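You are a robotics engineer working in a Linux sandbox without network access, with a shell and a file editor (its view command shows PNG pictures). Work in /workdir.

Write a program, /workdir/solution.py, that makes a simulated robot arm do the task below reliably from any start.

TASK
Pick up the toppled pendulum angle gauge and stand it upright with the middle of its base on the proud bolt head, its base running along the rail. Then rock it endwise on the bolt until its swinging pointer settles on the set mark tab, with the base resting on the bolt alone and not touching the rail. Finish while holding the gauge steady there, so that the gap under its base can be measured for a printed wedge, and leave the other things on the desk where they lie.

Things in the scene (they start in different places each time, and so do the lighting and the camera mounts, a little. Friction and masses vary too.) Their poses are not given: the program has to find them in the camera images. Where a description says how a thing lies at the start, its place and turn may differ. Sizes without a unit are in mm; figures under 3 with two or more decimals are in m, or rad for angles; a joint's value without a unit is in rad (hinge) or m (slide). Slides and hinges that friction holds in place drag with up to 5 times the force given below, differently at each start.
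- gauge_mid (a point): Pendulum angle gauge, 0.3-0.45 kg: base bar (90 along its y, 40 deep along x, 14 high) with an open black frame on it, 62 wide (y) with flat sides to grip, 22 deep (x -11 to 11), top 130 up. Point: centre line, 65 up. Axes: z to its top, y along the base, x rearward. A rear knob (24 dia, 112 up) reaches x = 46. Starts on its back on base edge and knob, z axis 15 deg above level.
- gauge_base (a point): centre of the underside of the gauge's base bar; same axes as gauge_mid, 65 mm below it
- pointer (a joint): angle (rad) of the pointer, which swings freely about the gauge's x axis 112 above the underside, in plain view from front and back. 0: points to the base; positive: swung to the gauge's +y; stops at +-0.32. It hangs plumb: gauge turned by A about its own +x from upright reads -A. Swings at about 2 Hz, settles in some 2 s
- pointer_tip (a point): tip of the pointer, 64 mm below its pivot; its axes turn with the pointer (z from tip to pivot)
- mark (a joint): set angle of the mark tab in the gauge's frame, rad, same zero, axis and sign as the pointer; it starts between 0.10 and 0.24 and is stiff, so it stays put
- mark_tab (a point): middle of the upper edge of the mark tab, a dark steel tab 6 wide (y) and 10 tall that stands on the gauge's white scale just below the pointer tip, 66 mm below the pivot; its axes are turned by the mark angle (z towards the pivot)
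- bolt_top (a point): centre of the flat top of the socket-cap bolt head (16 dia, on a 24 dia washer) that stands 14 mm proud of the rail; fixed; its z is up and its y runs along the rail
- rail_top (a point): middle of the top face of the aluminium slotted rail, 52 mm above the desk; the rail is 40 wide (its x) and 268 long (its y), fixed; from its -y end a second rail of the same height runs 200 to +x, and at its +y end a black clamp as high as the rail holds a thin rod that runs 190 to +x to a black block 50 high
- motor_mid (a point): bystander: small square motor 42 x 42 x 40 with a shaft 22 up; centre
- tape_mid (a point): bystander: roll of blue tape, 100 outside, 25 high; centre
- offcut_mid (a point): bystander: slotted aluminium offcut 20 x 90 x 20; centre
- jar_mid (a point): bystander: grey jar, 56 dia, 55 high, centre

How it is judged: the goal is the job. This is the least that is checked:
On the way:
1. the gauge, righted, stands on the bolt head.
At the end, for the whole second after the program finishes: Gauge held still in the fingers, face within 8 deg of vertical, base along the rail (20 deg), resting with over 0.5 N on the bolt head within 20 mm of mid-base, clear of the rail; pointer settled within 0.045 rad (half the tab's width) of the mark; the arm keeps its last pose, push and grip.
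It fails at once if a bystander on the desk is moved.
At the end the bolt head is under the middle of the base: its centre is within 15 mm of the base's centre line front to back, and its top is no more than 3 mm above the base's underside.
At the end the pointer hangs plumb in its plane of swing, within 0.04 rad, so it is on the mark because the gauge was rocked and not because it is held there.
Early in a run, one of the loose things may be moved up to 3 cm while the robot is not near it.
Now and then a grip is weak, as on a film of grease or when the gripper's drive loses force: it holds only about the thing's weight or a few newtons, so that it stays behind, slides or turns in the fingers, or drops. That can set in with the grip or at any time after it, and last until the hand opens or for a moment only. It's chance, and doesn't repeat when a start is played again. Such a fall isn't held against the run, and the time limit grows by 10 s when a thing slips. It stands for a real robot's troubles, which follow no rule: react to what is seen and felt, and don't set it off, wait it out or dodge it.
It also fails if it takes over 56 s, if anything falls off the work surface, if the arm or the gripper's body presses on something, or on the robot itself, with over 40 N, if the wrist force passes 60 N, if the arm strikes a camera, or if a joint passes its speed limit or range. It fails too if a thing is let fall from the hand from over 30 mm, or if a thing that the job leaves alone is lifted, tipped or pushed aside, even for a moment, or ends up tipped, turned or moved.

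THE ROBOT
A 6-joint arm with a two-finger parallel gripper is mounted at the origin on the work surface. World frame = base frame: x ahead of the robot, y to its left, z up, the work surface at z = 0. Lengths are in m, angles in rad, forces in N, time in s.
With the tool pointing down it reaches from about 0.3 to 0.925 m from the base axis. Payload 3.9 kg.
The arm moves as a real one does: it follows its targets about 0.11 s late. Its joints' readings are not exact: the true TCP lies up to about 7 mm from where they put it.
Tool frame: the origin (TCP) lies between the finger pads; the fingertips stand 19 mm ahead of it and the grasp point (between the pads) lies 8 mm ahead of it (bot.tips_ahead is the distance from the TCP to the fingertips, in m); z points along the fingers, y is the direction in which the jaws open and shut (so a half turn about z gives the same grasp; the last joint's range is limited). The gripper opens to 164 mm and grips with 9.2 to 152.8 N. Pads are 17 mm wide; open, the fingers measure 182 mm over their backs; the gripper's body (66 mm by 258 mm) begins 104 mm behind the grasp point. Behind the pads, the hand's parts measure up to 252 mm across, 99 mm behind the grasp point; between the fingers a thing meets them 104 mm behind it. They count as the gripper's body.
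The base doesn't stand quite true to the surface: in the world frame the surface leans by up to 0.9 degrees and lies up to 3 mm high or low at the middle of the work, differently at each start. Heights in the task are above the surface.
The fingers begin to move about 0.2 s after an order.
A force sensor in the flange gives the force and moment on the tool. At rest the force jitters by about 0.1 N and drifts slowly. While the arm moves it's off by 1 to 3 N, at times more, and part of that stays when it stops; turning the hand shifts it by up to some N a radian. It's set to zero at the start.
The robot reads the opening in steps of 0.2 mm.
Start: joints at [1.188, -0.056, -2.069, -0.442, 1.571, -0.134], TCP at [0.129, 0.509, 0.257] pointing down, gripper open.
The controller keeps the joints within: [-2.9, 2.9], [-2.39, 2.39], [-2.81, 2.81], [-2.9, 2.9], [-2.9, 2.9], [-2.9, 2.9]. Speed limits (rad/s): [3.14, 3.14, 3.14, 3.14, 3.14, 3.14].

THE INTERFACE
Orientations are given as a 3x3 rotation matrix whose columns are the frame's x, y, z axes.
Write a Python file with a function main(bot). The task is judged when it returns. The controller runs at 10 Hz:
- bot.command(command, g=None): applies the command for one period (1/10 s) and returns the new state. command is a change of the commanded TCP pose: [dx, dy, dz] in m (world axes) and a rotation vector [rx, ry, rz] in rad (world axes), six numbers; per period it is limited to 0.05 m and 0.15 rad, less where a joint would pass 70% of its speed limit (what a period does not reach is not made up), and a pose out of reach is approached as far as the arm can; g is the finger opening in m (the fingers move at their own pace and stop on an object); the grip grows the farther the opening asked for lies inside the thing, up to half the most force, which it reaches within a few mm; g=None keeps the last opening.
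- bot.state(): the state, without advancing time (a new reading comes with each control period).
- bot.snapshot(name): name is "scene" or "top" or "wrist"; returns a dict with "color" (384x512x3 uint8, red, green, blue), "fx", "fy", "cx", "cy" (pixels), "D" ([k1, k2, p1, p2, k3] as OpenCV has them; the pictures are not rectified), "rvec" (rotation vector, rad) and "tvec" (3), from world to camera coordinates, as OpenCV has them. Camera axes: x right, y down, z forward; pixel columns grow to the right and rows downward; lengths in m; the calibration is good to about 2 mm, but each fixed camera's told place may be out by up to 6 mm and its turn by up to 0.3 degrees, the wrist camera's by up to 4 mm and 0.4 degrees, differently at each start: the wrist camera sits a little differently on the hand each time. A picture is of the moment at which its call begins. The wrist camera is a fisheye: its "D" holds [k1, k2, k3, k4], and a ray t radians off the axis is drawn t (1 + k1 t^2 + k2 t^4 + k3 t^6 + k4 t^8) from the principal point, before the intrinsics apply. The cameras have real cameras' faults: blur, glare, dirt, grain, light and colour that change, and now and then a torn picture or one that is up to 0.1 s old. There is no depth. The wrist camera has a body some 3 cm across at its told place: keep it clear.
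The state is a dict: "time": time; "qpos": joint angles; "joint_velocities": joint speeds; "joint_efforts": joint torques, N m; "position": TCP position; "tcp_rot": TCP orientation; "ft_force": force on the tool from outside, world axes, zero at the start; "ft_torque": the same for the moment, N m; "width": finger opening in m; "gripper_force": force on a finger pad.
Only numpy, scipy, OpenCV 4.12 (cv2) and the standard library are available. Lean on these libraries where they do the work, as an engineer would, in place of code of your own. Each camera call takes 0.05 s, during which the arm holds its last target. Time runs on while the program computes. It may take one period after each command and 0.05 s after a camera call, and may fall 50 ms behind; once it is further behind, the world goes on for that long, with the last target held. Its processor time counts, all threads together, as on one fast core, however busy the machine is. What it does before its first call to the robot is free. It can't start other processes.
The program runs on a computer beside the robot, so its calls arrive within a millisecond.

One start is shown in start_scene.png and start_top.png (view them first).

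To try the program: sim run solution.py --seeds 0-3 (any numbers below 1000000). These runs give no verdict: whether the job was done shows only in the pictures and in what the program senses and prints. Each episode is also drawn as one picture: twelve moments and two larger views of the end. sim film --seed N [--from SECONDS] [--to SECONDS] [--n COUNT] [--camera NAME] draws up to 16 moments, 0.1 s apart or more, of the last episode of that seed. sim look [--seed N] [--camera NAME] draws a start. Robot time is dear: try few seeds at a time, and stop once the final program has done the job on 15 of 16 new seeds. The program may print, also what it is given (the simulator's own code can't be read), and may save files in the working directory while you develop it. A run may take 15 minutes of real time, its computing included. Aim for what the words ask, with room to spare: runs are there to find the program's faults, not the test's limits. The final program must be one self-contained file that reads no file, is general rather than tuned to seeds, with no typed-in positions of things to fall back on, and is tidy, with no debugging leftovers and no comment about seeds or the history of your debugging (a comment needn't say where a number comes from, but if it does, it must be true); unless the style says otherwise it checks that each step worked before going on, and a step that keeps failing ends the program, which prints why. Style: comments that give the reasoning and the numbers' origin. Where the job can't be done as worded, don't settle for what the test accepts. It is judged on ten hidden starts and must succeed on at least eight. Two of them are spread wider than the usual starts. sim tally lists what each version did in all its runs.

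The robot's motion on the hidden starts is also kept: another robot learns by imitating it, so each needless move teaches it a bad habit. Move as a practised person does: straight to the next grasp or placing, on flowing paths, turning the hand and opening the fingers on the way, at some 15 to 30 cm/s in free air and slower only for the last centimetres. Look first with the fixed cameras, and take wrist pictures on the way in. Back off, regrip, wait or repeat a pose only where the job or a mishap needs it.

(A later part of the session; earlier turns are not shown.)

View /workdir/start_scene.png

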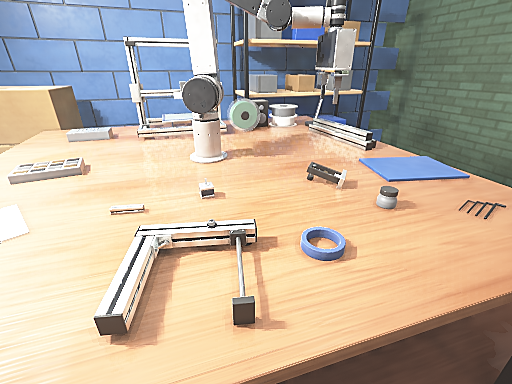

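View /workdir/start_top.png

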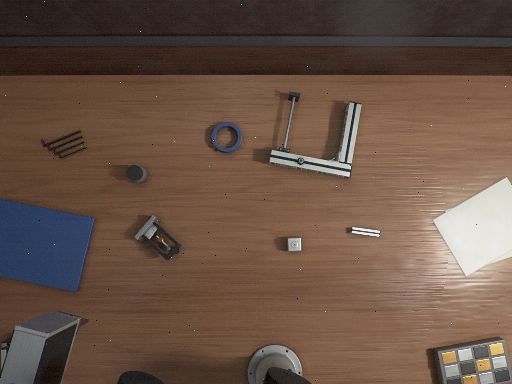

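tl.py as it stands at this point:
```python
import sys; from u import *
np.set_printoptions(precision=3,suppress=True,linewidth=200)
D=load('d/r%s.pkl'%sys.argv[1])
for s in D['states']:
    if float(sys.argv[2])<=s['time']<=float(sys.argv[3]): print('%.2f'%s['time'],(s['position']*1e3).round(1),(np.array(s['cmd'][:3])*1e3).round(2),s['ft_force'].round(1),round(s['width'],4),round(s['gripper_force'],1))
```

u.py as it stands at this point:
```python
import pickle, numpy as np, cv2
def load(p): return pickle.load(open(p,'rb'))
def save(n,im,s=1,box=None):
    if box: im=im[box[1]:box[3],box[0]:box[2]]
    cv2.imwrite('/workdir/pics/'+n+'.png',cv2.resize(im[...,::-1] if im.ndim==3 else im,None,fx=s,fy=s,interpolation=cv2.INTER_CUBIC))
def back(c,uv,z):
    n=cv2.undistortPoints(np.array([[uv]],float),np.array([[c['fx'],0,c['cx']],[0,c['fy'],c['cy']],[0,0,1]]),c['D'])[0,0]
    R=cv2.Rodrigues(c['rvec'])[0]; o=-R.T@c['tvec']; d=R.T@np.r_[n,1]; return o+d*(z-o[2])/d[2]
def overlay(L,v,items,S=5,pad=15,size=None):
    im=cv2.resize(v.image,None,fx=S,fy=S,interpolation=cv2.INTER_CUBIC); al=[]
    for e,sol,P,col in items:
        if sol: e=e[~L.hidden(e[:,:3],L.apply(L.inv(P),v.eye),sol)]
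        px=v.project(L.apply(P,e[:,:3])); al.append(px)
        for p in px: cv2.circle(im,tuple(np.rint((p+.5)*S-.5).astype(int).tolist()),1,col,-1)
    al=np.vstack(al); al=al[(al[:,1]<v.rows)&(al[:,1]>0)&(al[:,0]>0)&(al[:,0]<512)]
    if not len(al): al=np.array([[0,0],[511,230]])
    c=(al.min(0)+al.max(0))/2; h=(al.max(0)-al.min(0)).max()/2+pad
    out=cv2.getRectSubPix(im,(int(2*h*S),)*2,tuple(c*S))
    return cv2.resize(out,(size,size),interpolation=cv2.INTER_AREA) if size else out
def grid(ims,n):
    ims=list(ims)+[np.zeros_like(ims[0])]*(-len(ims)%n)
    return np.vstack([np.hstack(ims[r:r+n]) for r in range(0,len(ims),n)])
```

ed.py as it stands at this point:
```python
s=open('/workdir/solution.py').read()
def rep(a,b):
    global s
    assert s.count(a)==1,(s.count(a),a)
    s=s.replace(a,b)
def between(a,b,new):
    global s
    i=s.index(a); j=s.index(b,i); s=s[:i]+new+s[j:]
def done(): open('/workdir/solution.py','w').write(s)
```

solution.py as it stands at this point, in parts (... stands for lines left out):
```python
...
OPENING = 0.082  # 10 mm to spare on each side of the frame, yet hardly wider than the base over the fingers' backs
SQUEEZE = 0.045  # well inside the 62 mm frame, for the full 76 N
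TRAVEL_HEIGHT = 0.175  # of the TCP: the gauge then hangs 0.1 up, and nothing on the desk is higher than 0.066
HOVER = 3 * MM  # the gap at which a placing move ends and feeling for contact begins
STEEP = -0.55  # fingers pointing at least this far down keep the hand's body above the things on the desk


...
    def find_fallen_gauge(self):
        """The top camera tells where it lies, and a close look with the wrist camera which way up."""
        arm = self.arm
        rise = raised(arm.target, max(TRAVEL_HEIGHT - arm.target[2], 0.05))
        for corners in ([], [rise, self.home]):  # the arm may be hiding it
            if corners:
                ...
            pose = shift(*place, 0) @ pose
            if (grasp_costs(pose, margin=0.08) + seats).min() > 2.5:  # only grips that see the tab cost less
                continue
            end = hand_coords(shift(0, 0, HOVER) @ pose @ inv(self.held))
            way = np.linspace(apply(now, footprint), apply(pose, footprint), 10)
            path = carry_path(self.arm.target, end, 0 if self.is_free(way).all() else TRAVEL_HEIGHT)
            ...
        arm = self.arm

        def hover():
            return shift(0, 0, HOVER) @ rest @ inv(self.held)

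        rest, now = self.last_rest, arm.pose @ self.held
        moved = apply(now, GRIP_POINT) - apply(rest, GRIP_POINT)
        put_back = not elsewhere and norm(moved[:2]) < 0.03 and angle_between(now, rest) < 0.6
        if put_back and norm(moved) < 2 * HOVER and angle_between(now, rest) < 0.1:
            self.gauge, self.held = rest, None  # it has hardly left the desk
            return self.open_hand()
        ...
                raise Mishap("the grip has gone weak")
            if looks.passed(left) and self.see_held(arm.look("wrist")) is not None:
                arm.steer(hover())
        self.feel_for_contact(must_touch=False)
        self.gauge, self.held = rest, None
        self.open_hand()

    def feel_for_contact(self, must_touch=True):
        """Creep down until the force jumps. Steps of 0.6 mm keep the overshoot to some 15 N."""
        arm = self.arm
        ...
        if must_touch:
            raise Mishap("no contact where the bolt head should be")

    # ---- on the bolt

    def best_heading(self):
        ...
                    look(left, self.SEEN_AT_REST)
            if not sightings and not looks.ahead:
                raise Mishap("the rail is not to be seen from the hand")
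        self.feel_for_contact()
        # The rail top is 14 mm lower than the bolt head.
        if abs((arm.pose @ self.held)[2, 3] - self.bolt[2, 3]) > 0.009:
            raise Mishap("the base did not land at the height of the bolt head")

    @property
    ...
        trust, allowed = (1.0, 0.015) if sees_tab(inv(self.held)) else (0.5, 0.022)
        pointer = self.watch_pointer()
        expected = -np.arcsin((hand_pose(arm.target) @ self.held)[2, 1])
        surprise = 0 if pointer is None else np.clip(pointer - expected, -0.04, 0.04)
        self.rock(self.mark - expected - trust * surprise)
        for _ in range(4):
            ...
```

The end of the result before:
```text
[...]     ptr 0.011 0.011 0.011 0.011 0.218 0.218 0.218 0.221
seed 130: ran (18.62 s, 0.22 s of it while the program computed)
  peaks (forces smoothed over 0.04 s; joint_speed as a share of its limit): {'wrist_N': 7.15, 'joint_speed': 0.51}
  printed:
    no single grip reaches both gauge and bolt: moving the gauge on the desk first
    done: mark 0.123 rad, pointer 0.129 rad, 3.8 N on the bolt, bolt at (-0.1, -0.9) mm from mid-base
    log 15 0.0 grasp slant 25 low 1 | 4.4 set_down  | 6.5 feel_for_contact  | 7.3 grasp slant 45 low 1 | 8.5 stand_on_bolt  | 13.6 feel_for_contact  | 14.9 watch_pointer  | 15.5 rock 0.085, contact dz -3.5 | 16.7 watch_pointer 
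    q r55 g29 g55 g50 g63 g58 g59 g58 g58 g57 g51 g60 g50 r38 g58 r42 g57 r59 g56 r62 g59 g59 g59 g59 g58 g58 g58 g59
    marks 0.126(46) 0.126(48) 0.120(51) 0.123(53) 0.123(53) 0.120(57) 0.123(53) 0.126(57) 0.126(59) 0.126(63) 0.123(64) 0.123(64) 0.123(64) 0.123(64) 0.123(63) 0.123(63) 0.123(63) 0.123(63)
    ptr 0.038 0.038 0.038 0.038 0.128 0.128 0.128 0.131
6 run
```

```bash
cd /workdir; cat > inj.py <<'E'

MODE='@@'
_cnt=[0]
_ch=Job.check_held
def ch(s):
    _ch(s)
    if _cnt[0]==0 and s.arm.state['position'][1]<YLIM:
        _cnt[0]=1; s.taken=s.taken@frame('Y',.3); raise Mishap('INJECTED')
Job.check_held=ch
YLIM={'a':.1,'b':-.05,'c':-.02}[MODE]
_sd=Job.set_down
def sd(s,*a,**k):
    if MODE=='c' and _cnt[0]==1:
        _cnt[0]=2; arm=s.arm
        rest=frame('Z',2.4,(.47,.14,0.012))@frame('Y',-.62)
        arm.move([raised(hand_coords(rest@inv(s.held)),.09)]); arm.move([hand_coords(rest@inv(s.held))])
        s.open_hand()
        for _ in range(8): arm.step()
        s.held=None; s.gauge=None; return
    _sd(s,*a,**k)
    print('rest',s.gauge[:3,3].round(3),s.gauge[2,2].round(2))
    if MODE=='b' and _cnt[0]==1: _cnt[0]=2; s.gauge=None
Job.set_down=sd
E
for m in a:7 b:8 c:9; do (cat solution.py dbg.py; sed "s/@@/${m%:*}/" inj.py) > dev2.py; sim run dev2.py --seeds ${m#*:} | cut -c1-600; done
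```

```text
seed 7: ran (18.77 s, 0.22 s of it while the program computed)
  peaks (forces smoothed over 0.04 s; joint_speed as a share of its limit): {'wrist_N': 9.72, 'joint_speed': 0.51}
  printed:
    6.9 s: INJECTED
    rest [ 0.598  0.091 -0.002] 1.0
    done: mark 0.174 rad, pointer 0.178 rad, 4.3 N on the bolt, bolt at (-0.4, -0.1) mm from mid-base
    log 16 0.0 grasp slant 50 low 1 | 4.8 stand_on_bolt  | 7.0 set_down  | 8.9 feel_for_contact  | 10.0 grasp slant 50 low 1 | 10.7 stand_on_bolt  | 13.4 feel_for_contact  | 14.5 watch_pointer  | 15.0 rock 0.178, contact dz -2.5 | 16.3 watch_pointer 
    q r56 g43 g50 g47 g57 g58 g62 g57 g56 g59 g59 g56 g54 g56 g62 g63 r28 g64 r41 g63 r56 g58 r64 g64 g64 g65 g65 g62 g62 g62 g62
    marks 0.153(43) 0.159(44) 0.162(49) 0.165(52) 0.162(56) 0.168(43) 0.171(52) 0.171(52) 0.171(49) 0.174(52) 0.174(54) 0.174(57) 0.174(58) 0.174(58) 0.174(58) 0.174(58) 0.174(58) 0.174(54) 0.174(55) 0.174(53) 0.174(54)
    ptr -0.007 -0.007 -0.007 -0.007 0.179 0.176 0.179 0.179
seed 7 drawn, picture: /workdir/pics/film_21_7.png
1 run
seed 8: ran (30.78 s, 1.03 s of it while the program computed)
  peaks (forces smoothed over 0.04 s; joint_speed as a share of its limit): {'wrist_N': 39.27, 'joint_speed': 0.51}
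  printed:
    8.1 s: INJECTED
    rest [ 0.471 -0.005 -0.008] 1.0
    12.5 s: the gauge does not lie in a way that can be recognised
    13.9 s: the gauge does not lie in a way that can be recognised
    done: mark 0.162 rad, pointer 0.169 rad, 4.6 N on the bolt, bolt at (-0.1, 0.2) mm from mid-base
    log 17 0.0 grasp slant 45 low 1 | 5.0 stand_on_bolt  | 8.2 set_down  | 10.5 feel_for_contact  | 10.9 find_fallen_gauge  | 12.5 find_fallen_gauge  | 13.9 find_fallen_gauge  | 20.2 grasp slant 45 low 1 | 23.2 stand_on_bolt  | 25.9 feel_for_contact  | 26.9 watch_pointer  | 27.4 rock 0.157, contact dz -1.7 | 28.7 watch_pointer 
    q r55 g32 g49 g48 g52 g52 g57 g59 r41 g61 r47 g64 g64 g65 g63 g63 g18 g16 g11 g23 g17 g17 g49 g0 g18 g48 g47 g60 g64 g58 g64 g59 r32 g60 r38 g60 r54 g60 r64 g61 g61 g60 g61 g59 g60 g59 g59
    marks 0.156(33) 0.153(31) 0.153(32) 0.153(35) 0.156(52) 0.159(51) 0.162(57) 0.090(0) 0.090(0) 0.162(51) 0.165(52) 0.162(53) 0.159(54) 0.162(56) 0.165(56) 0.162(59) 0.159(52) 0.165(38) 0.165(37) 0.165(37) 0.165(38) 0.162(57) 0.162(57) 0.162(56) 0.162(57)
    ptr 0.005 0.005 0.005 0.005 0.170 0.170 0.167 0.170
seed 8 drawn, picture: /workdir/pics/film_22_8.png
1 run
seed 9: stopped at 9.99 s: the arm or the gripper's body pressed on something with over 40 N (gripper body/arm wrist3 on bolt_c1) (9.99 s, 0.21 s of it while the program computed)
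  peaks (forces smoothed over 0.04 s; joint_speed as a share of its limit): {'wrist_N': 35.92, 'joint_speed': 0.41}
  printed:
    7.4 s: INJECTED
    log 18 0.0 grasp slant 45 low 1 | 4.7 stand_on_bolt 
    q r54 g26 g50 g48 g49 g45 g56 g53 r17 g51 r23 g59
    marks 0.192(36) 0.195(29) 0.192(26) 0.195(33) 0.207(48) 0.210(19) 0.207(47)
    ptr 
seed 9 drawn, picture: /workdir/pics/film_23_9.png
1 run
```

```bash
cd /workdir; python3 tl.py 17 9.3 11.6; python3 - <<'E'
from solution import *; from u import *
D=load('d/r17.pkl'); ims=[]
for n in D['notes'][9:17]: print(n[0],round(n[1],2),round(n[4],1),(n[2][:3,3]*1e3).round(1))
print(D['notes'][4][2][:3,3])
for n,o,s in D['shots'][1:]:
    if n=='top':
        v=View(o); d=DeskMap(v); r={k:d.find(GAUGE_PARTS,x,24) for k,x in RESTS.items()}; print(s['time'],{k:(round(float(a),2),p[:2,3].round(2)) for k,(a,p) in r.items()}); ims.append(o['color'])
save('m',grid(ims,2),1.5)
E
```

View /workdir/pics/m.png

```text
9.32 [478.5  -4.6 140.4] [ -0.02   0.01 -11.67] [ 0.3  5.2 -1.1] 0.0616 76.3
9.47 [477.9  -4.3 127. ] [  0.13   0.04 -10.88] [-0.   5.6 -0.3] 0.0616 76.3
9.57 [478.1  -4.2 117.4] [ 0.    0.   -8.49] [ 0.9  5.3 -1.2] 0.0616 76.3
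9.72 [477.5  -4.1 107.3] [-0.18  0.01 -6.95] [ 0.4  4.7 -0.1] 0.0616 76.3
9.82 [477.7  -4.1 101.3] [ 0.   -0.   -6.18] [ 1.4  5.  -0.5] 0.0616 76.3
9.93 [477.4  -4.   95.1] [ 0.    0.   -5.27] [ 0.9  5.2 -1.4] 0.0616 76.3
10.03 [477.4  -4.   89.8] [ 0.    0.   -4.49] [ 0.7  4.8 -1.4] 0.0616 76.3
10.18 [477.3  -4.   84.8] [-0.13 -0.11 -3.33] [ 0.4  4.8 -0.7] 0.0616 76.3
10.28 [477.4  -4.   81.9] [ 0.    0.   -3.27] [ 1.   5.3 -0.5] 0.0616 76.3
10.38 [477.3  -3.9  78.8] [ 0.    0.   -2.37] [ 0.8  4.9 -1.4] 0.0616 76.3
10.47 [477.1  -4.1  77.2] [ 0.    0.   -1.56] [-3.5  2.8 27.2] 0.0616 76.3
10.57 [477.4  -4.2  77.1] [0. 0. 0.] [-6.2  2.8 40.7] 0.0616 76.3
10.68 [477.6  -4.2  77.1] [0. 0. 0.] [-6.5  3.1 41.9] 0.0616 76.3
10.78 [477.8  -4.   75.4] [0. 0. 0.] [1.1 4.8 2.1] 0.0707 0.0
10.88 [477.4  -4.   75. ] [0. 0. 0.] [1.2 4.8 2.4] 0.0804 0.0
11.28 [476.7  -3.9  75.5] [0.02 0.16 8.4 ] [1.3 5.2 0.8] 0.082 0.0
11.38 [475.8  -3.6  83.7] [ 0.2   1.37 16.47] [ 0.8  3.7 -0.9] 0.082 0.0
11.48 [477.1  -2.4 100.5] [ 0.68  4.69 21.66] [ 1.7  3.4 -0.6] 0.082 0.0
11.58 [478.7   2.2 121.5] [ 1.25  8.6  19.29] [1.7 4.5 1.9] 0.082 0.0
gauge 0.61 7.8 [572.6 -27.4 115.5]
rail 0.47 7.8 [570.  -47.6  48.3]
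gauge 0.64 8.2 [571.4 -54.5 104.8]
gauge 0.64 9.0 [498.  -17.4  94. ]
gauge 0.65 9.3 [472.6  -4.7  61.5]
gauge 0.63 9.6 [471.7  -4.5  38.2]
gauge 0.63 10.0 [470.9  -4.2  10.1]
gauge 0.18 12.5 [553.5  53.3  -6.2]
[0.44408691 0.09500185 0.01113244]
10.875 {'back': (0.71, array([ 0.7 , -0.17])), 'face': (0.72, array([ 0.69, -0.01])), 'upright': (0.78, array([0.55, 0.09]))}
12.4833 {'back': (0.7, array([0.49, 0.21])), 'face': (0.69, array([0.5 , 0.18])), 'upright': (0.75, array([0.5 , 0.06]))}
13.875 {'back': (0.7, array([ 0.46, -0.04])), 'face': (0.69, array([ 0.45, -0.04])), 'upright': (0.71, array([0.43, 0.08]))}
17.075 {'back': (0.58, array([0.58, 0.04])), 'face': (0.6, array([ 0.46, -0.57])), 'upright': (0.84, array([0.48, 0.  ]))}
```

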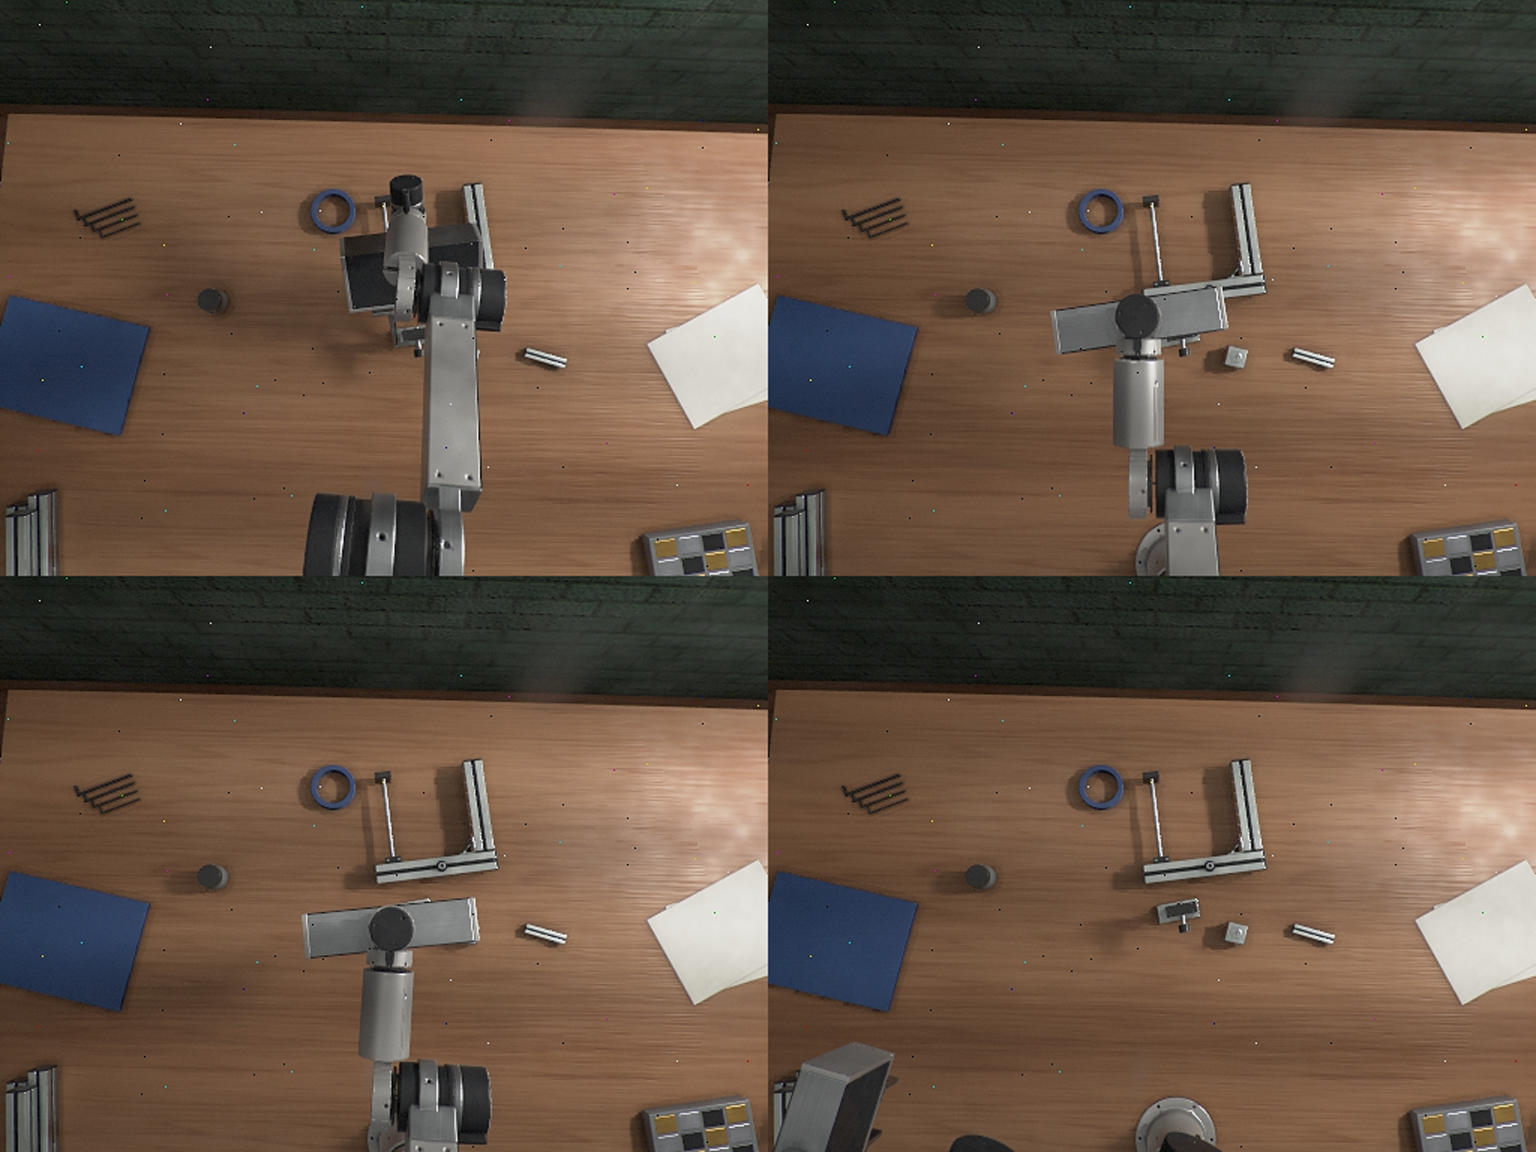

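```bash
cd /workdir; python3 - <<'E'
from ed import *
between("        rise = raised(arm.target, max(TRAVEL","        arm.step()\n        view = arm.look(\"wrist\")\n        score, pose = max(",'''        # The arm would hide the gauge, and its parts look like one from above, so it goes back to where it started.
        arm.move([raised(arm.target, max(2 * (self.home[2] - arm.target[2]) / 3, 0.05)), self.home], OPENING)
        desk = DeskMap(arm.look("top"))
        found = sorted((desk.find(GAUGE_PARTS, rest, 24) for rest in RESTS.values()), key=lambda m: -m[0])
        middle = apply(found[0][1], GRIP_POINT)
        # At 0.22 up the fingers clear a gauge that stands on the rail; 0.07 short of it, it is in the middle of the view.
        lookout = np.r_[middle[:2] * (1 - 0.07 / norm(middle[:2])), 0.22, np.arctan2(middle[1], middle[0]), 0, 0]
        arm.move([lookout])
''')
rep("            return shift(0, 0, HOVER) @ rest @ inv(self.held)","            return shift(0, 0, DESK_HOVER) @ rest @ inv(self.held)")
rep("end = hand_coords(shift(0, 0, HOVER) @ pose","end = hand_coords(shift(0, 0, DESK_HOVER) @ pose")
rep("HOVER = 3 * MM  # the gap at which a placing move ends and feeling for contact begins\n","HOVER = 3 * MM  # the gap above the bolt at which the carry ends and feeling for contact begins\nDESK_HOVER = 9 * MM  # the same above the desk, whose height is known only where the gauge lay\n")
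rep("norm(moved) < 2 * HOVER and","norm(moved) < DESK_HOVER and")
between("    def feel_for_contact","    # ---- on the bolt",'''    def feel_for_contact(self, depth):
        """Creep down until the force jumps; returns whether it did. Steps of 0.6 mm overshoot by some 15 N."""
        arm = self.arm
        for _ in range(round(depth / (0.6 * MM))):
            if arm.jolt[2] > 2.5:
                self.free_force = arm.quiet_force[2]
                return True
            arm.step(raised(arm.target, -0.6 * MM))
            self.check_held()
        return False

''')
rep("self.feel_for_contact(must_touch=False)","self.feel_for_contact(DESK_HOVER + 7 * MM)  # a weak grip may give way with no jump; let go all the same")
rep('''        self.feel_for_contact()
        # The rail top is 14 mm lower than the bolt head.
        if abs((arm.pose @ self.held)[2, 3] - self.bolt[2, 3]) > 0.009:
''','''        touched = self.feel_for_contact(HOVER + BOLT_HEIGHT)
        if not touched or abs((arm.pose @ self.held)[2, 3] - self.bolt[2, 3]) > 0.009:  # the rail is 14 mm lower
''')
rep("np.clip(pointer - expected, -0.04, 0.04)","np.clip(pointer - expected, -0.05, 0.05)")
done()
s=open('inj.py').read()
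a=s.index("        rest=frame"); b=s.index("        s.held=None")
s=s[:a]+'''        L=s.last_rest; h=np.arctan2(-L[0,1],L[1,1]); U=frame('Z',h,L[:3,3]*[1,1,0])@shift(.1,0,0.006)
        arm.move([raised(hand_coords(U@inv(s.held)),.1)]); arm.move([hand_coords(U@inv(s.held))]); s.feel_for_contact(.02); s.open_hand()
        arm.move([raised(arm.target,.12)])
        def at(x,z): return np.r_[apply(U,(x,0,z)),arm.target[3],0,0]
        arm.move([at(.075,.19)],0.0); arm.move([at(.075,.115)]); arm.move([at(-.03,.125)]); arm.move([at(-.03,.17)])
'''+s[b:]
s=s.replace("'c':-.02","'c':.15")
open('inj.py','w').write(s)
E
for m in c:19; do (cat solution.py dbg.py; sed "s/@@/${m%:*}/" inj.py) > dev2.py; sim run dev2.py --seeds ${m#*:} | cut -c1-600; done
```

```text
seed 19: ran (32.86 s, 0.36 s of it while the program computed)
  peaks (forces smoothed over 0.04 s; joint_speed as a share of its limit): {'wrist_N': 10.92, 'joint_speed': 0.5}
  printed:
    5.5 s: INJECTED
    done: mark 0.165 rad, pointer 0.171 rad, 4.5 N on the bolt, bolt at (1.2, -0.6) mm from mid-base
    log 19 0.0 grasp slant 45 low 1 | 4.1 stand_on_bolt  | 8.1 feel_for_contact  | 14.7 find_fallen_gauge  | 20.2 grasp slant 135 low 1 | 23.9 stand_on_bolt  | 27.9 feel_for_contact  | 28.9 watch_pointer  | 29.4 rock 0.160, contact dz -1.7 | 30.7 watch_pointer 
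    q r55 g33 g48 g51 g59 g60 g67 g68 g46 g9 g15 g31 g39 g56 g60 g60 g62 g64 r38 g66 r43 g62 r56 g61 r59 g63 g63 g63 g62 g65 g65 g65 g66
    marks 0.162(53) 0.165(49) 0.165(45) 0.165(57) 0.168(52) 0.165(38) 0.168(52) 0.162(56) 0.165(61) 0.165(47) 0.162(59) 0.165(57) 0.165(63) 0.165(54) 0.165(62) 0.165(59) 0.165(58) 0.165(62) 0.165(58) 0.165(60) 0.165(60) 0.165(58)
    ptr 0.005 0.005 0.005 0.005 0.170 0.170 0.173 0.170
seed 19 drawn, picture: /workdir/pics/film_24_19.png
1 run
```

View /workdir/pics/film_24_19.png

```bash
cd /workdir; sed -n '/^class Job/,$p' solution.py; awk 'length>120{print FILENAME": "FNR}' solution.py; python3 -m pyflakes solution.py
```

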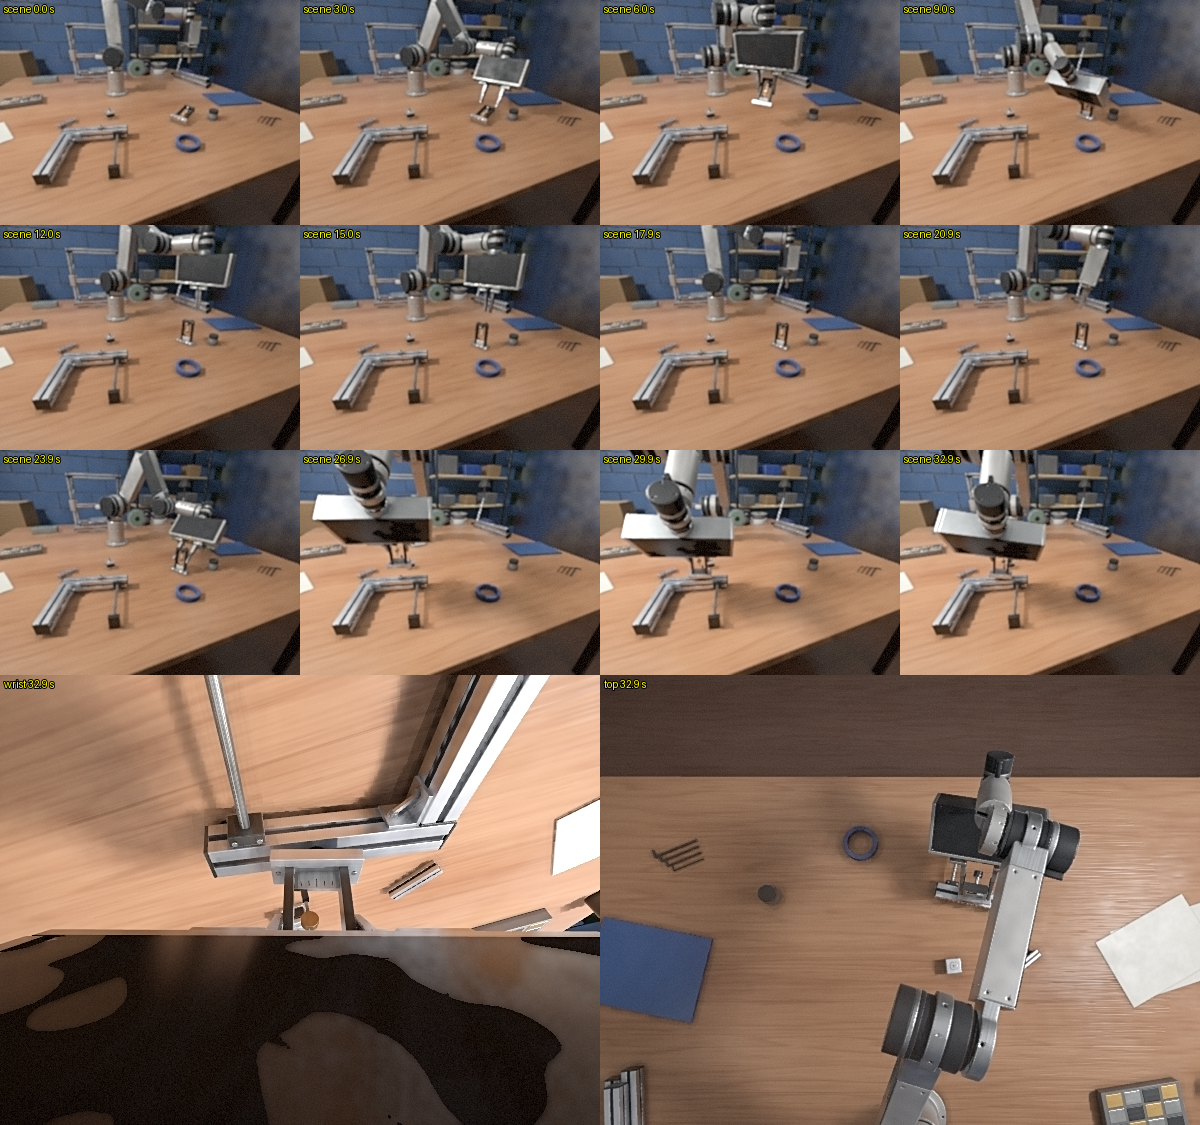

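```text
class Job:
    """What is known of the scene, and the steps of the job."""

    MATCHED = 0.62  # top view: the gauge scores about 0.8
    SEEN = 0.36  # share of edges found: sharp pictures give 0.45 to 0.6, false or blurred fits up to 0.32
    SEEN_AT_REST = 0.24  # with the hand held still, a low share means a dull picture rather than a false fit
    FIRM = 40.0  # N on a pad, about half a sound grip
    PRESS = 4.5  # N on the bolt: about the gauge's weight, so the pads carry almost nothing
    STIFFNESS = 15e3  # N/m of the arm against the bolt, measured

    def __init__(self, bot):
        self.arm = Arm(bot)
        self.home = self.arm.target
        self.rail = self.bolt_y = self.clearance = None
        self.gauge = None  # its pose while it rests, if known
        self.last_rest = None  # where it was picked up
        self.held = None  # its pose in the tool's frame while it is gripped
        self.taken = None  # the same, at the moment of gripping
        self.best_score = 0.0  # of the wrist camera's fits, which tells how sharp its pictures are
        self.mark_scores = np.zeros(len(MARK_ANGLES))
        self.free_force = 0.0  # the vertical force reading just before contact

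    def run(self):
        self.survey()
        for _ in range(6):
            try:
                if self.held is not None:
                    self.recover_grip()
                if self.held is None:
                    self.pick_up()
                self.stand_on_bolt()
                self.rock_to_mark()
                return
            except Mishap as mishap:
                print(f"{self.arm.state['time']:.1f} s: {mishap}")
        raise Failed("too many mishaps")

    @property
    def bolt(self):
        """The frame of bolt_top, taken as level."""
        heading = np.arctan2(self.rail[1, 0], self.rail[0, 0])
        return frame("Z", heading, apply(self.rail, (0, self.bolt_y, BOLT_HEIGHT)))

    # ---- finding things

    def survey(self):
        for _ in range(4):  # a picture may be torn
            view = self.arm.look("top")
            desk = DeskMap(view)
            _, rail = desk.find(RAIL_PARTS, shift(0, 0, RAIL_HEIGHT), 40)
            gauge_score, self.gauge = desk.find(GAUGE_PARTS, RESTS["back"], 24)
            rail_score, self.rail = view.fit(RAIL_EDGES, RAIL_SOLIDS, rail, rail, [0] * 6,
                                             [.01, .01, .001, .002, .002, .03])
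            self.bolt_y = bolt_along_rail(view, self.rail)
            if rail_score > self.SEEN and gauge_score > self.MATCHED and self.bolt_y is not None:
                self.clearance = desk.clearance(self.gauge)
                return
        raise Failed("the top camera does not show rail, bolt and gauge")

    def find_fallen_gauge(self):
        """The top camera tells where it lies, and a close look with the wrist camera which way up."""
        arm = self.arm
        # The arm would hide the gauge, and its parts look like one from above, so it goes back to where it started.
        arm.move([raised(arm.target, max(2 * (self.home[2] - arm.target[2]) / 3, 0.05)), self.home], OPENING)
        desk = DeskMap(arm.look("top"))
        found = sorted((desk.find(GAUGE_PARTS, rest, 24) for rest in RESTS.values()), key=lambda m: -m[0])
        middle = apply(found[0][1], GRIP_POINT)
        # At 0.22 up the fingers clear a gauge that stands on the rail; 0.07 short of it, it is in the middle of the view.
        lookout = np.r_[middle[:2] * (1 - 0.07 / norm(middle[:2])), 0.22, np.arctan2(middle[1], middle[0]), 0, 0]
        arm.move([lookout])
        arm.step()
        view = arm.look("wrist")
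        score, pose = max((self.fit_resting(view, pose, tilt=0.1) for _, pose in found), key=lambda m: m[0])
        if score < self.SEEN:
            raise Mishap("the gauge does not lie in a way that can be recognised")
        self.gauge = pose

    @staticmethod
    def fit_resting(view, guess, tilt=0.01):
        """The search covers a 30 mm push of the gauge as well as the cameras' and the arm's errors."""
        return view.fit(GAUGE_EDGES, GAUGE_SOLIDS, guess, shift(*apply(guess, GRIP_POINT)),
                        [.042, .042, 0, 0, 0, .12], [.03, .03, .006, tilt, tilt, .2])

    def see_resting(self, enough=SEEN):
        """Update the resting gauge's pose. Returns whether the picture showed it."""
        view = self.arm.look("wrist")
        score, pose = self.fit_resting(view, self.gauge)
        if score > enough:
            self.gauge, self.best_score = pose, max(self.best_score, score)
            self.mark_scores += 0.5 * view.mark_scores(pose)  # farther off, and in its own shadow
        return score > enough

    def see_held(self, view, pivot=0.42):
        """Update the gauge's seat in the hand. Returns its pose as this picture has it, or None if it is unclear."""
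        tool = self.arm.pose
        model = GAUGE_EDGES, GAUGE_SOLIDS, tool @ self.held, tool @ shift(0, 0, 8 * MM)
        # Sideways only the camera's mounting error counts; between the pads the gauge can slide and pivot.
        score, pose = view.fit(*model, [.007, .005, .007, 0, .06, 0], [.005, .004, .005, .006, .03, .006])
        if score < 0.8 * self.best_score:
            wide = view.fit(*model, [.036, 0, .036, 0, pivot, 0], [.03, .004, .03, .006, .4, .006])
            if wide[0] > score + 0.05:
                score, pose = wide
        if score < min(self.SEEN, 0.75 * self.best_score):
            return None
        self.best_score = max(self.best_score, score)
        self.held = squared(inv(tool) @ pose)
        return pose

    def see_rail(self, view, enough):
        edges = np.vstack([RAIL_EDGES, BOLT_EDGES + [0, self.bolt_y, 0, 0, 0, 0]])
        score, pose = view.fit(edges, RAIL_SOLIDS, self.rail, self.bolt, [.021, .021, 0, 0, 0, 0],
                               [.015, .015, .01, .008, .008, .02], gauge_in_front=self.arm.pose @ self.held)
        return pose if score > enough else None

    # ---- watching the grip

    @property
    def gripped(self):
        return 0.058 < self.arm.state["width"] < 0.067  # the frame is 62 mm wide

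    @property
    def weak(self):
        """One low reading may be only a jerk of the arm; two in a row, or a collapse, are not."""
        last, before = self.arm.pad_forces[-1], self.arm.pad_forces[-2]
        return max(last, before) < self.FIRM or last < self.FIRM / 2

    @property
    def slid(self):
        """Beyond what closing the fingers and the camera's mounting error account for."""
        creep = apply(self.held, GRIP_POINT) - apply(self.taken, GRIP_POINT)
        return norm(creep[[0, 2]]) > 0.012 or angle_between(self.held, self.taken) > 0.15

    def check_held(self):
        if not self.gripped:
            raise Mishap("the gauge has left the fingers")

    def recover_grip(self):
        """After a mishap with the gauge in hand: go on if the grip is sound, else set it down or give it up as lost."""
        self.arm.step()
        seen = self.gripped and self.see_held(self.arm.look("wrist"), pivot=1.2) is not None
        if not self.gripped:
            stayed = norm(self.arm.state["position"] - apply(self.last_rest, GRIP_POINT)) < 0.11
            self.gauge, self.held = self.last_rest if stayed else None, None
        elif not seen:  # it has swung out of view, so it hangs plumb from the pads
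            now = self.arm.pose @ self.held
            hanging = frame("Z", np.arctan2(-now[0, 1], now[1, 1]), apply(now, GRIP_POINT) - GRIP_POINT)
            self.held = squared(inv(self.arm.pose) @ hanging)
            self.set_down()
        elif self.slid or self.weak or self.best_heading() is None:
            self.set_down()

    # ---- picking up and setting down

    def choose_grip(self, gauge, start):
        """The cheapest grip that the hand can take from the start and bring to the bolt, or None."""
        costs = grasp_costs(gauge) + seat_costs(self.bolt)
        for grip in np.argsort(costs.min(axis=0))[:8]:
            heading = costs[:, grip].argmin()
            if np.isfinite(costs[heading, grip]):
                approach = approach_path(start, gauge, GRIPS[grip])
                carry = carry_path(approach.points[-1], hand_coords(self.bolt @ HEADINGS[heading] @ GRIPS[grip]))
                if min(approach.room, carry.room) > -SLACK / 3:
                    return GRIPS[grip]
        return None

    def pick_up(self):
        if self.gauge is None:
            self.find_fallen_gauge()
        for _ in range(2):
            grip = self.choose_grip(self.gauge, self.arm.target)
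            if grip is not None:
                return self.grasp(grip)
            print("no single grip reaches both gauge and bolt: moving the gauge on the desk first")
            costs = grasp_costs(self.gauge, margin=0.04)
            grip = next((GRIPS[k] for k in np.argsort(costs) if np.isfinite(costs[k])
                         and approach_path(self.arm.target, self.gauge, GRIPS[k]).room > -SLACK / 3), None)
            if grip is None:
                break
            self.grasp(grip)
            self.set_down(elsewhere=True)
        raise Failed("the gauge lies where the hand cannot get a useful grip on it")

    def open_hand(self):
        for _ in range(12):
            if self.arm.state["width"] > OPENING - 0.004:
                return
            self.arm.step(opening=OPENING)
        raise Failed("the fingers do not open")

    def grasp(self, grip):
        arm = self.arm
        path = approach_path(arm.target, self.gauge, grip)
        if path.left[0] < 0.15:
            self.open_hand()
        looks, seen = Milestones(0.17, 0.125, 0.085, 0.05), False
        for left in arm.follow(path, OPENING, gate=0.08):
            if looks.passed(left):
                # The gauge may be pushed until the hand is close, so only a close look clears the way in.
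                seen = (self.see_resting() and left < 0.1) or seen
                for _ in range(3):
                    if not seen and not looks.ahead:
                        arm.step()
                        seen = self.see_resting(self.SEEN_AT_REST)
                if not seen and not looks.ahead:
                    self.gauge = None
                    raise Mishap("the gauge is not where it was expected")
                arm.steer(grasp_pose(self.gauge, grip))
            if left < 0.06 and norm(arm.jolt) > 10:  # motion alone gives up to some 5 N
                arm.move([raised(arm.target, 0.06)])
                raise Mishap("a finger met something on the way in")
        for _ in range(8):  # 0.2 s of delay and 0.2 s of travel, twice over
            arm.step(opening=SQUEEZE)
            if arm.pad_forces[-1] > self.FIRM:
                break
        if self.weak or not self.gripped:
            self.open_hand()
            raise Mishap("the fingers did not get a firm grip")
        self.last_rest = self.gauge
        self.taken = self.held = squared(inv(arm.pose) @ self.gauge)

    def is_free(self, points):
        """45 mm around a point leaves room for the fingers, and for a neighbour that was pushed since the survey."""
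        cells = np.clip((points[..., :2] - DeskMap.CORNER) / DeskMap.CELL, 0, np.subtract(DeskMap.SHAPE, 1)).astype(int)
        return self.clearance[cells[..., 0], cells[..., 1]] > 0.045

    def choose_rest(self):
        """The quickest free place to set the gauge down such that it can be gripped well for the bolt; and the path."""
        now = self.arm.pose @ self.held
        here, heading = apply(now, GRIP_POINT)[:2], np.arctan2(-now[0, 1], now[1, 1])
        desk_level = apply(self.last_rest, GAUGE_CORNERS)[:, 2].min()
        places = here + 0.025 * np.mgrid[-10:11, -10:11].reshape(2, -1).T
        places = places[(np.abs(norm(places, axis=1) - 0.56) < 0.18) & (places[:, 0] > 0.3) & (places[:, 0] < 0.72)]
        footprint = np.vstack([BASE, *POSTS, GRIP_POINT])
        options = []
        for rest in RESTS["back"], RESTS["upright"]:
            for turn in np.arange(-1.5, 1.6, 0.25):
                pose = frame("Z", heading + turn) @ rest
                pose[:3, 3] += np.r_[-apply(pose, GRIP_POINT)[:2], desk_level]
                tools = np.tile(pose @ inv(self.held), (len(places), 1, 1))
                tools[:, :2, 3] += places
                free = self.is_free(places[:, None] + apply(pose, footprint)[:, :2]).all(axis=1)
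                usable = free & (joint_room(tools) > 0.05) & (tools[:, 2, 2] < STEEP)
                turning = angle_between(now, pose) / Path.TURN_RATE
                options += [(norm(p - here) / Path.SPEED + turning, p, pose) for p in places[usable]]
        seats = seat_costs(self.bolt).min(axis=0)
        for _, place, pose in sorted(options, key=lambda o: o[0])[:600]:
            pose = shift(*place, 0) @ pose
            if (grasp_costs(pose, margin=0.08) + seats).min() > 2.5:  # only grips that see the tab cost less
                continue
            end = hand_coords(shift(0, 0, DESK_HOVER) @ pose @ inv(self.held))
            way = np.linspace(apply(now, footprint), apply(pose, footprint), 10)
            path = carry_path(self.arm.target, end, 0 if self.is_free(way).all() else TRAVEL_HEIGHT)
            if path.room > -SLACK / 3 and self.choose_grip(pose, end) is not None:
                return pose, path
        raise Failed("no free place to set the gauge down")

    def set_down(self, elsewhere=False):
        """Put the gauge on the desk and let go: back where it came from, if it is still above that place."""
        arm = self.arm

        def hover():
            return shift(0, 0, DESK_HOVER) @ rest @ inv(self.held)

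        rest, now = self.last_rest, arm.pose @ self.held
        moved = apply(now, GRIP_POINT) - apply(rest, GRIP_POINT)
        put_back = not elsewhere and norm(moved[:2]) < 0.03 and angle_between(now, rest) < 0.6
        if put_back and norm(moved) < DESK_HOVER and angle_between(now, rest) < 0.1:
            self.gauge, self.held = rest, None  # it has hardly left the desk
            return self.open_hand()
        if put_back:
            path = Path([arm.target, hand_coords(hover())], last_speed=0.025)
        else:
            rest, path = self.choose_rest()
        looks = Milestones(0.1, 0.06, 0.035, 0.015)
        for left in arm.follow(path, gate=0.035):
            if left < 0.04 and arm.jolt[2] > 6:
                break
            self.check_held()
            if elsewhere and self.weak and left > 0.04:
                raise Mishap("the grip has gone weak")
            if looks.passed(left) and self.see_held(arm.look("wrist")) is not None:
                arm.steer(hover())
        self.feel_for_contact(DESK_HOVER + 7 * MM)  # a weak grip may give way with no jump; let go all the same
        self.gauge, self.held = rest, None
        self.open_hand()

    def feel_for_contact(self, depth):
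        """Creep down until the force jumps; returns whether it did. Steps of 0.6 mm overshoot by some 15 N."""
        arm = self.arm
        for _ in range(round(depth / (0.6 * MM))):
            if arm.jolt[2] > 2.5:
                self.free_force = arm.quiet_force[2]
                return True
            arm.step(raised(arm.target, -0.6 * MM))
            self.check_held()
        return False

    # ---- on the bolt

    def best_heading(self):
        """The best of HEADINGS for the gauge as it sits in the hand, or None if the bolt is out of reach that way."""
        grip = inv(self.held)
        costs = seat_costs(self.bolt)[:, np.argmin(norm(GRIPS[:, :3, :3] - grip[:3, :3], axis=(1, 2)))]
        for index in np.argsort(costs):
            room = joint_room(np.array([self.bolt @ HEADINGS[index] @ frame("X", a) @ grip for a in (0, -0.25)]))
            if room.min() > -SLACK / 2:
                return HEADINGS[index]
        return None

    def stand_on_bolt(self):
        """Carry the gauge over, righting it on the way, and lower it onto the bolt.

        Gauge and rail are measured in the same pictures, so the errors of camera mount and joint readings cancel.
        """
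        arm = self.arm
        heading = self.best_heading()
        if heading is None:
            raise Mishap("the bolt is out of reach with this grip")

        def hover():
            return shift(0, 0, HOVER) @ self.bolt @ heading @ inv(self.held)

        def look(left, enough=0.3):  # less than SEEN, as glare wipes out more of the bright rail's edges
            view = arm.look("wrist")
            gauge = self.see_held(view)
            if gauge is not None:
                self.mark_scores += view.mark_scores(gauge)
            rail = self.see_rail(view, enough) if left < 0.12 else None
            if rail is not None:  # the median of the latest three outvotes a picture that was stale
                sightings.append(apply(rail, (0, self.bolt_y, BOLT_HEIGHT)))
                self.rail = shift(*(np.median(sightings[-3:], axis=0) - sightings[-1])) @ rail
            arm.steer(hover())
            return gauge is not None

        path = carry_path(arm.target, hand_coords(hover()))
        length = path.left[0]
        looks, sightings, unseen = Milestones(length - 0.015, 0.6 * length, 0.11, 0.07, 0.04, 0.018), [], 0
        for left in arm.follow(path, gate=0.02):
            self.check_held()
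            if left < 0.04 and arm.jolt[2] > 6:
                break
            near = left < 0.1  # from here on, the bolt itself is the nearest support for a gauge that slips
            if self.weak and not near:
                raise Mishap("the grip has gone weak")
            if looks.passed(left) or unseen or arm.pad_forces[-1] < 1.6 * self.FIRM:  # a dip often goes with a slip
                unseen = 0 if look(left) else unseen + 1
            if unseen > 2 or (self.slid and not near):
                raise Mishap("the gauge has slipped in the fingers")
            for _ in range(3):
                if not sightings and not looks.ahead:
                    arm.step()
                    look(left, self.SEEN_AT_REST)
            if not sightings and not looks.ahead:
                raise Mishap("the rail is not to be seen from the hand")
        touched = self.feel_for_contact(HOVER + BOLT_HEIGHT)
        if not touched or abs((arm.pose @ self.held)[2, 3] - self.bolt[2, 3]) > 0.009:  # the rail is 14 mm lower
            raise Mishap("the base did not land at the height of the bolt head")

    @property
    def pressing(self):
        return self.arm.state["ft_force"][2] - self.free_force

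    def bear(self, coords):
        """One step towards the coordinates, with the height trimmed to keep the push on the bolt.

        The force answers two periods late, so a step takes back only 0.4 of the error.
        """
        error = self.pressing - self.PRESS
        trim = np.clip(0.4 * error / self.STIFFNESS, -0.3 * MM, 0.6 * MM) if abs(error) > 0.8 else 0.0
        self.arm.step(raised(coords, trim))
        self.check_held()

    def rock(self, angle):
        """Lower the base's +y end by the angle, which swings the pointer to +y. The pivot is the bolt's rim."""
        # The pendulum's period is 0.5 s, and a smooth move of two periods or more hardly sets it swinging.
        steps = 12 if abs(angle) > 0.06 else 5
        # A pivot 3 mm short of the rim errs towards pressing, which the force reading shows; a gap it would not.
        rim = apply(inv(hand_pose(self.arm.target) @ self.held), self.bolt[:3, 3])[1] + BOLT_RADIUS - 3 * MM
        pivot = self.held @ shift(0, rim, 0)
        for part in np.diff(1 - np.cos(np.linspace(0, np.pi, steps + 1))) / 2:
            self.bear(hand_coords(hand_pose(self.arm.target) @ pivot @ frame("X", -angle * part) @ inv(pivot)))

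    def read_scale(self):
        """Add to the evidence on the mark, and return the pointer's angle or None.

        The wrist camera does this if it sees the tab, and else the scene camera.
        """
        if sees_tab(inv(self.held)):
            view = self.arm.look("wrist")
            gauge = self.see_held(view)
        else:
            view, guess = self.arm.look("scene"), self.arm.pose @ self.held
            score, gauge = view.fit(GAUGE_EDGES, GAUGE_SOLIDS, guess, guess @ shift(*GRIP_POINT),
                                    [0, .018, .018, 0, 0, 0], [.008, .015, .015, .015, .02, .02])
            gauge = gauge if score > self.SEEN - 0.06 else None
        if gauge is None:
            return None
        self.mark_scores += view.mark_scores(gauge)
        return view.pointer(gauge)

    @property
    def mark(self):
        if self.mark_scores.max() < 0.3:  # one clear picture of the tab gives about 0.5
            raise Failed("the mark tab was not seen")
        return MARK_ANGLES[gaussian_filter1d(self.mark_scores, 1.5).argmax()]

    def watch_pointer(self):
        """Hold the gauge until four readings, which span a whole swing, agree. Returns their mean, or None."""
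        readings = []
        for count in range(20):
            self.bear(self.arm.target)
            reading = self.read_scale()
            if reading is not None:
                readings.append(reading)
            if len(readings) >= 4 and np.ptp(readings[-4:]) < 0.025:
                return np.mean(readings[-4:])
            if count - len(readings) > 6:
                break
        return np.median(readings[-8:]) if len(readings) >= 8 else None

    def rock_to_mark(self):
        arm = self.arm
        # The base's lean and the joint readings put plumb up to some 0.025 rad from where the arm has it. The pointer
        # shows that; but the scene camera's pixels are three times coarser than the wrist's, so it gets half the say.
        trust, allowed = (1.0, 0.015) if sees_tab(inv(self.held)) else (0.5, 0.022)
        pointer = self.watch_pointer()
        expected = -np.arcsin((hand_pose(arm.target) @ self.held)[2, 1])
        surprise = 0 if pointer is None else np.clip(pointer - expected, -0.05, 0.05)
        self.rock(self.mark - expected - trust * surprise)
        for _ in range(4):
            pointer = self.watch_pointer()
            if pointer is None:
                raise Failed("the gauge is rocked by the mark's angle, but the pointer cannot be read to confirm it")
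            if abs(self.mark - pointer) < allowed:
                break
            self.rock(trust * np.clip(self.mark - pointer, -0.04, 0.04))
        else:
            raise Failed("the pointer does not settle on the mark")

        for _ in range(15):
            if all(abs(force[2] - self.free_force - self.PRESS) < 1.5 for force in arm.forces[-3:]):
                break
            self.bear(arm.target)
        else:
            raise Mishap("the push on the bolt does not steady")
        # With the bolt within 8 mm of mid-base, the low end clears the rail by 3 mm even at the largest mark.
        gauge = arm.pose @ self.held
        off = apply(inv(gauge), self.bolt[:3, 3])
        if np.abs(off[:2]).max() > 0.008 or off[2] > 0.006 or abs(gauge[2, 0]) > np.radians(5):
            raise Mishap("the gauge has shifted on the bolt")
        print(f"done: mark {self.mark:.3f} rad, pointer {pointer:.3f} rad, {self.pressing:.1f} N on the bolt, "
              f"bolt at ({off[0] / MM:.1f}, {off[1] / MM:.1f}) mm from mid-base")


def main(bot):
    try:
        Job(bot).run()
    except Failed as failure:
        print("stopped:", failure)
solution.py: 743
```

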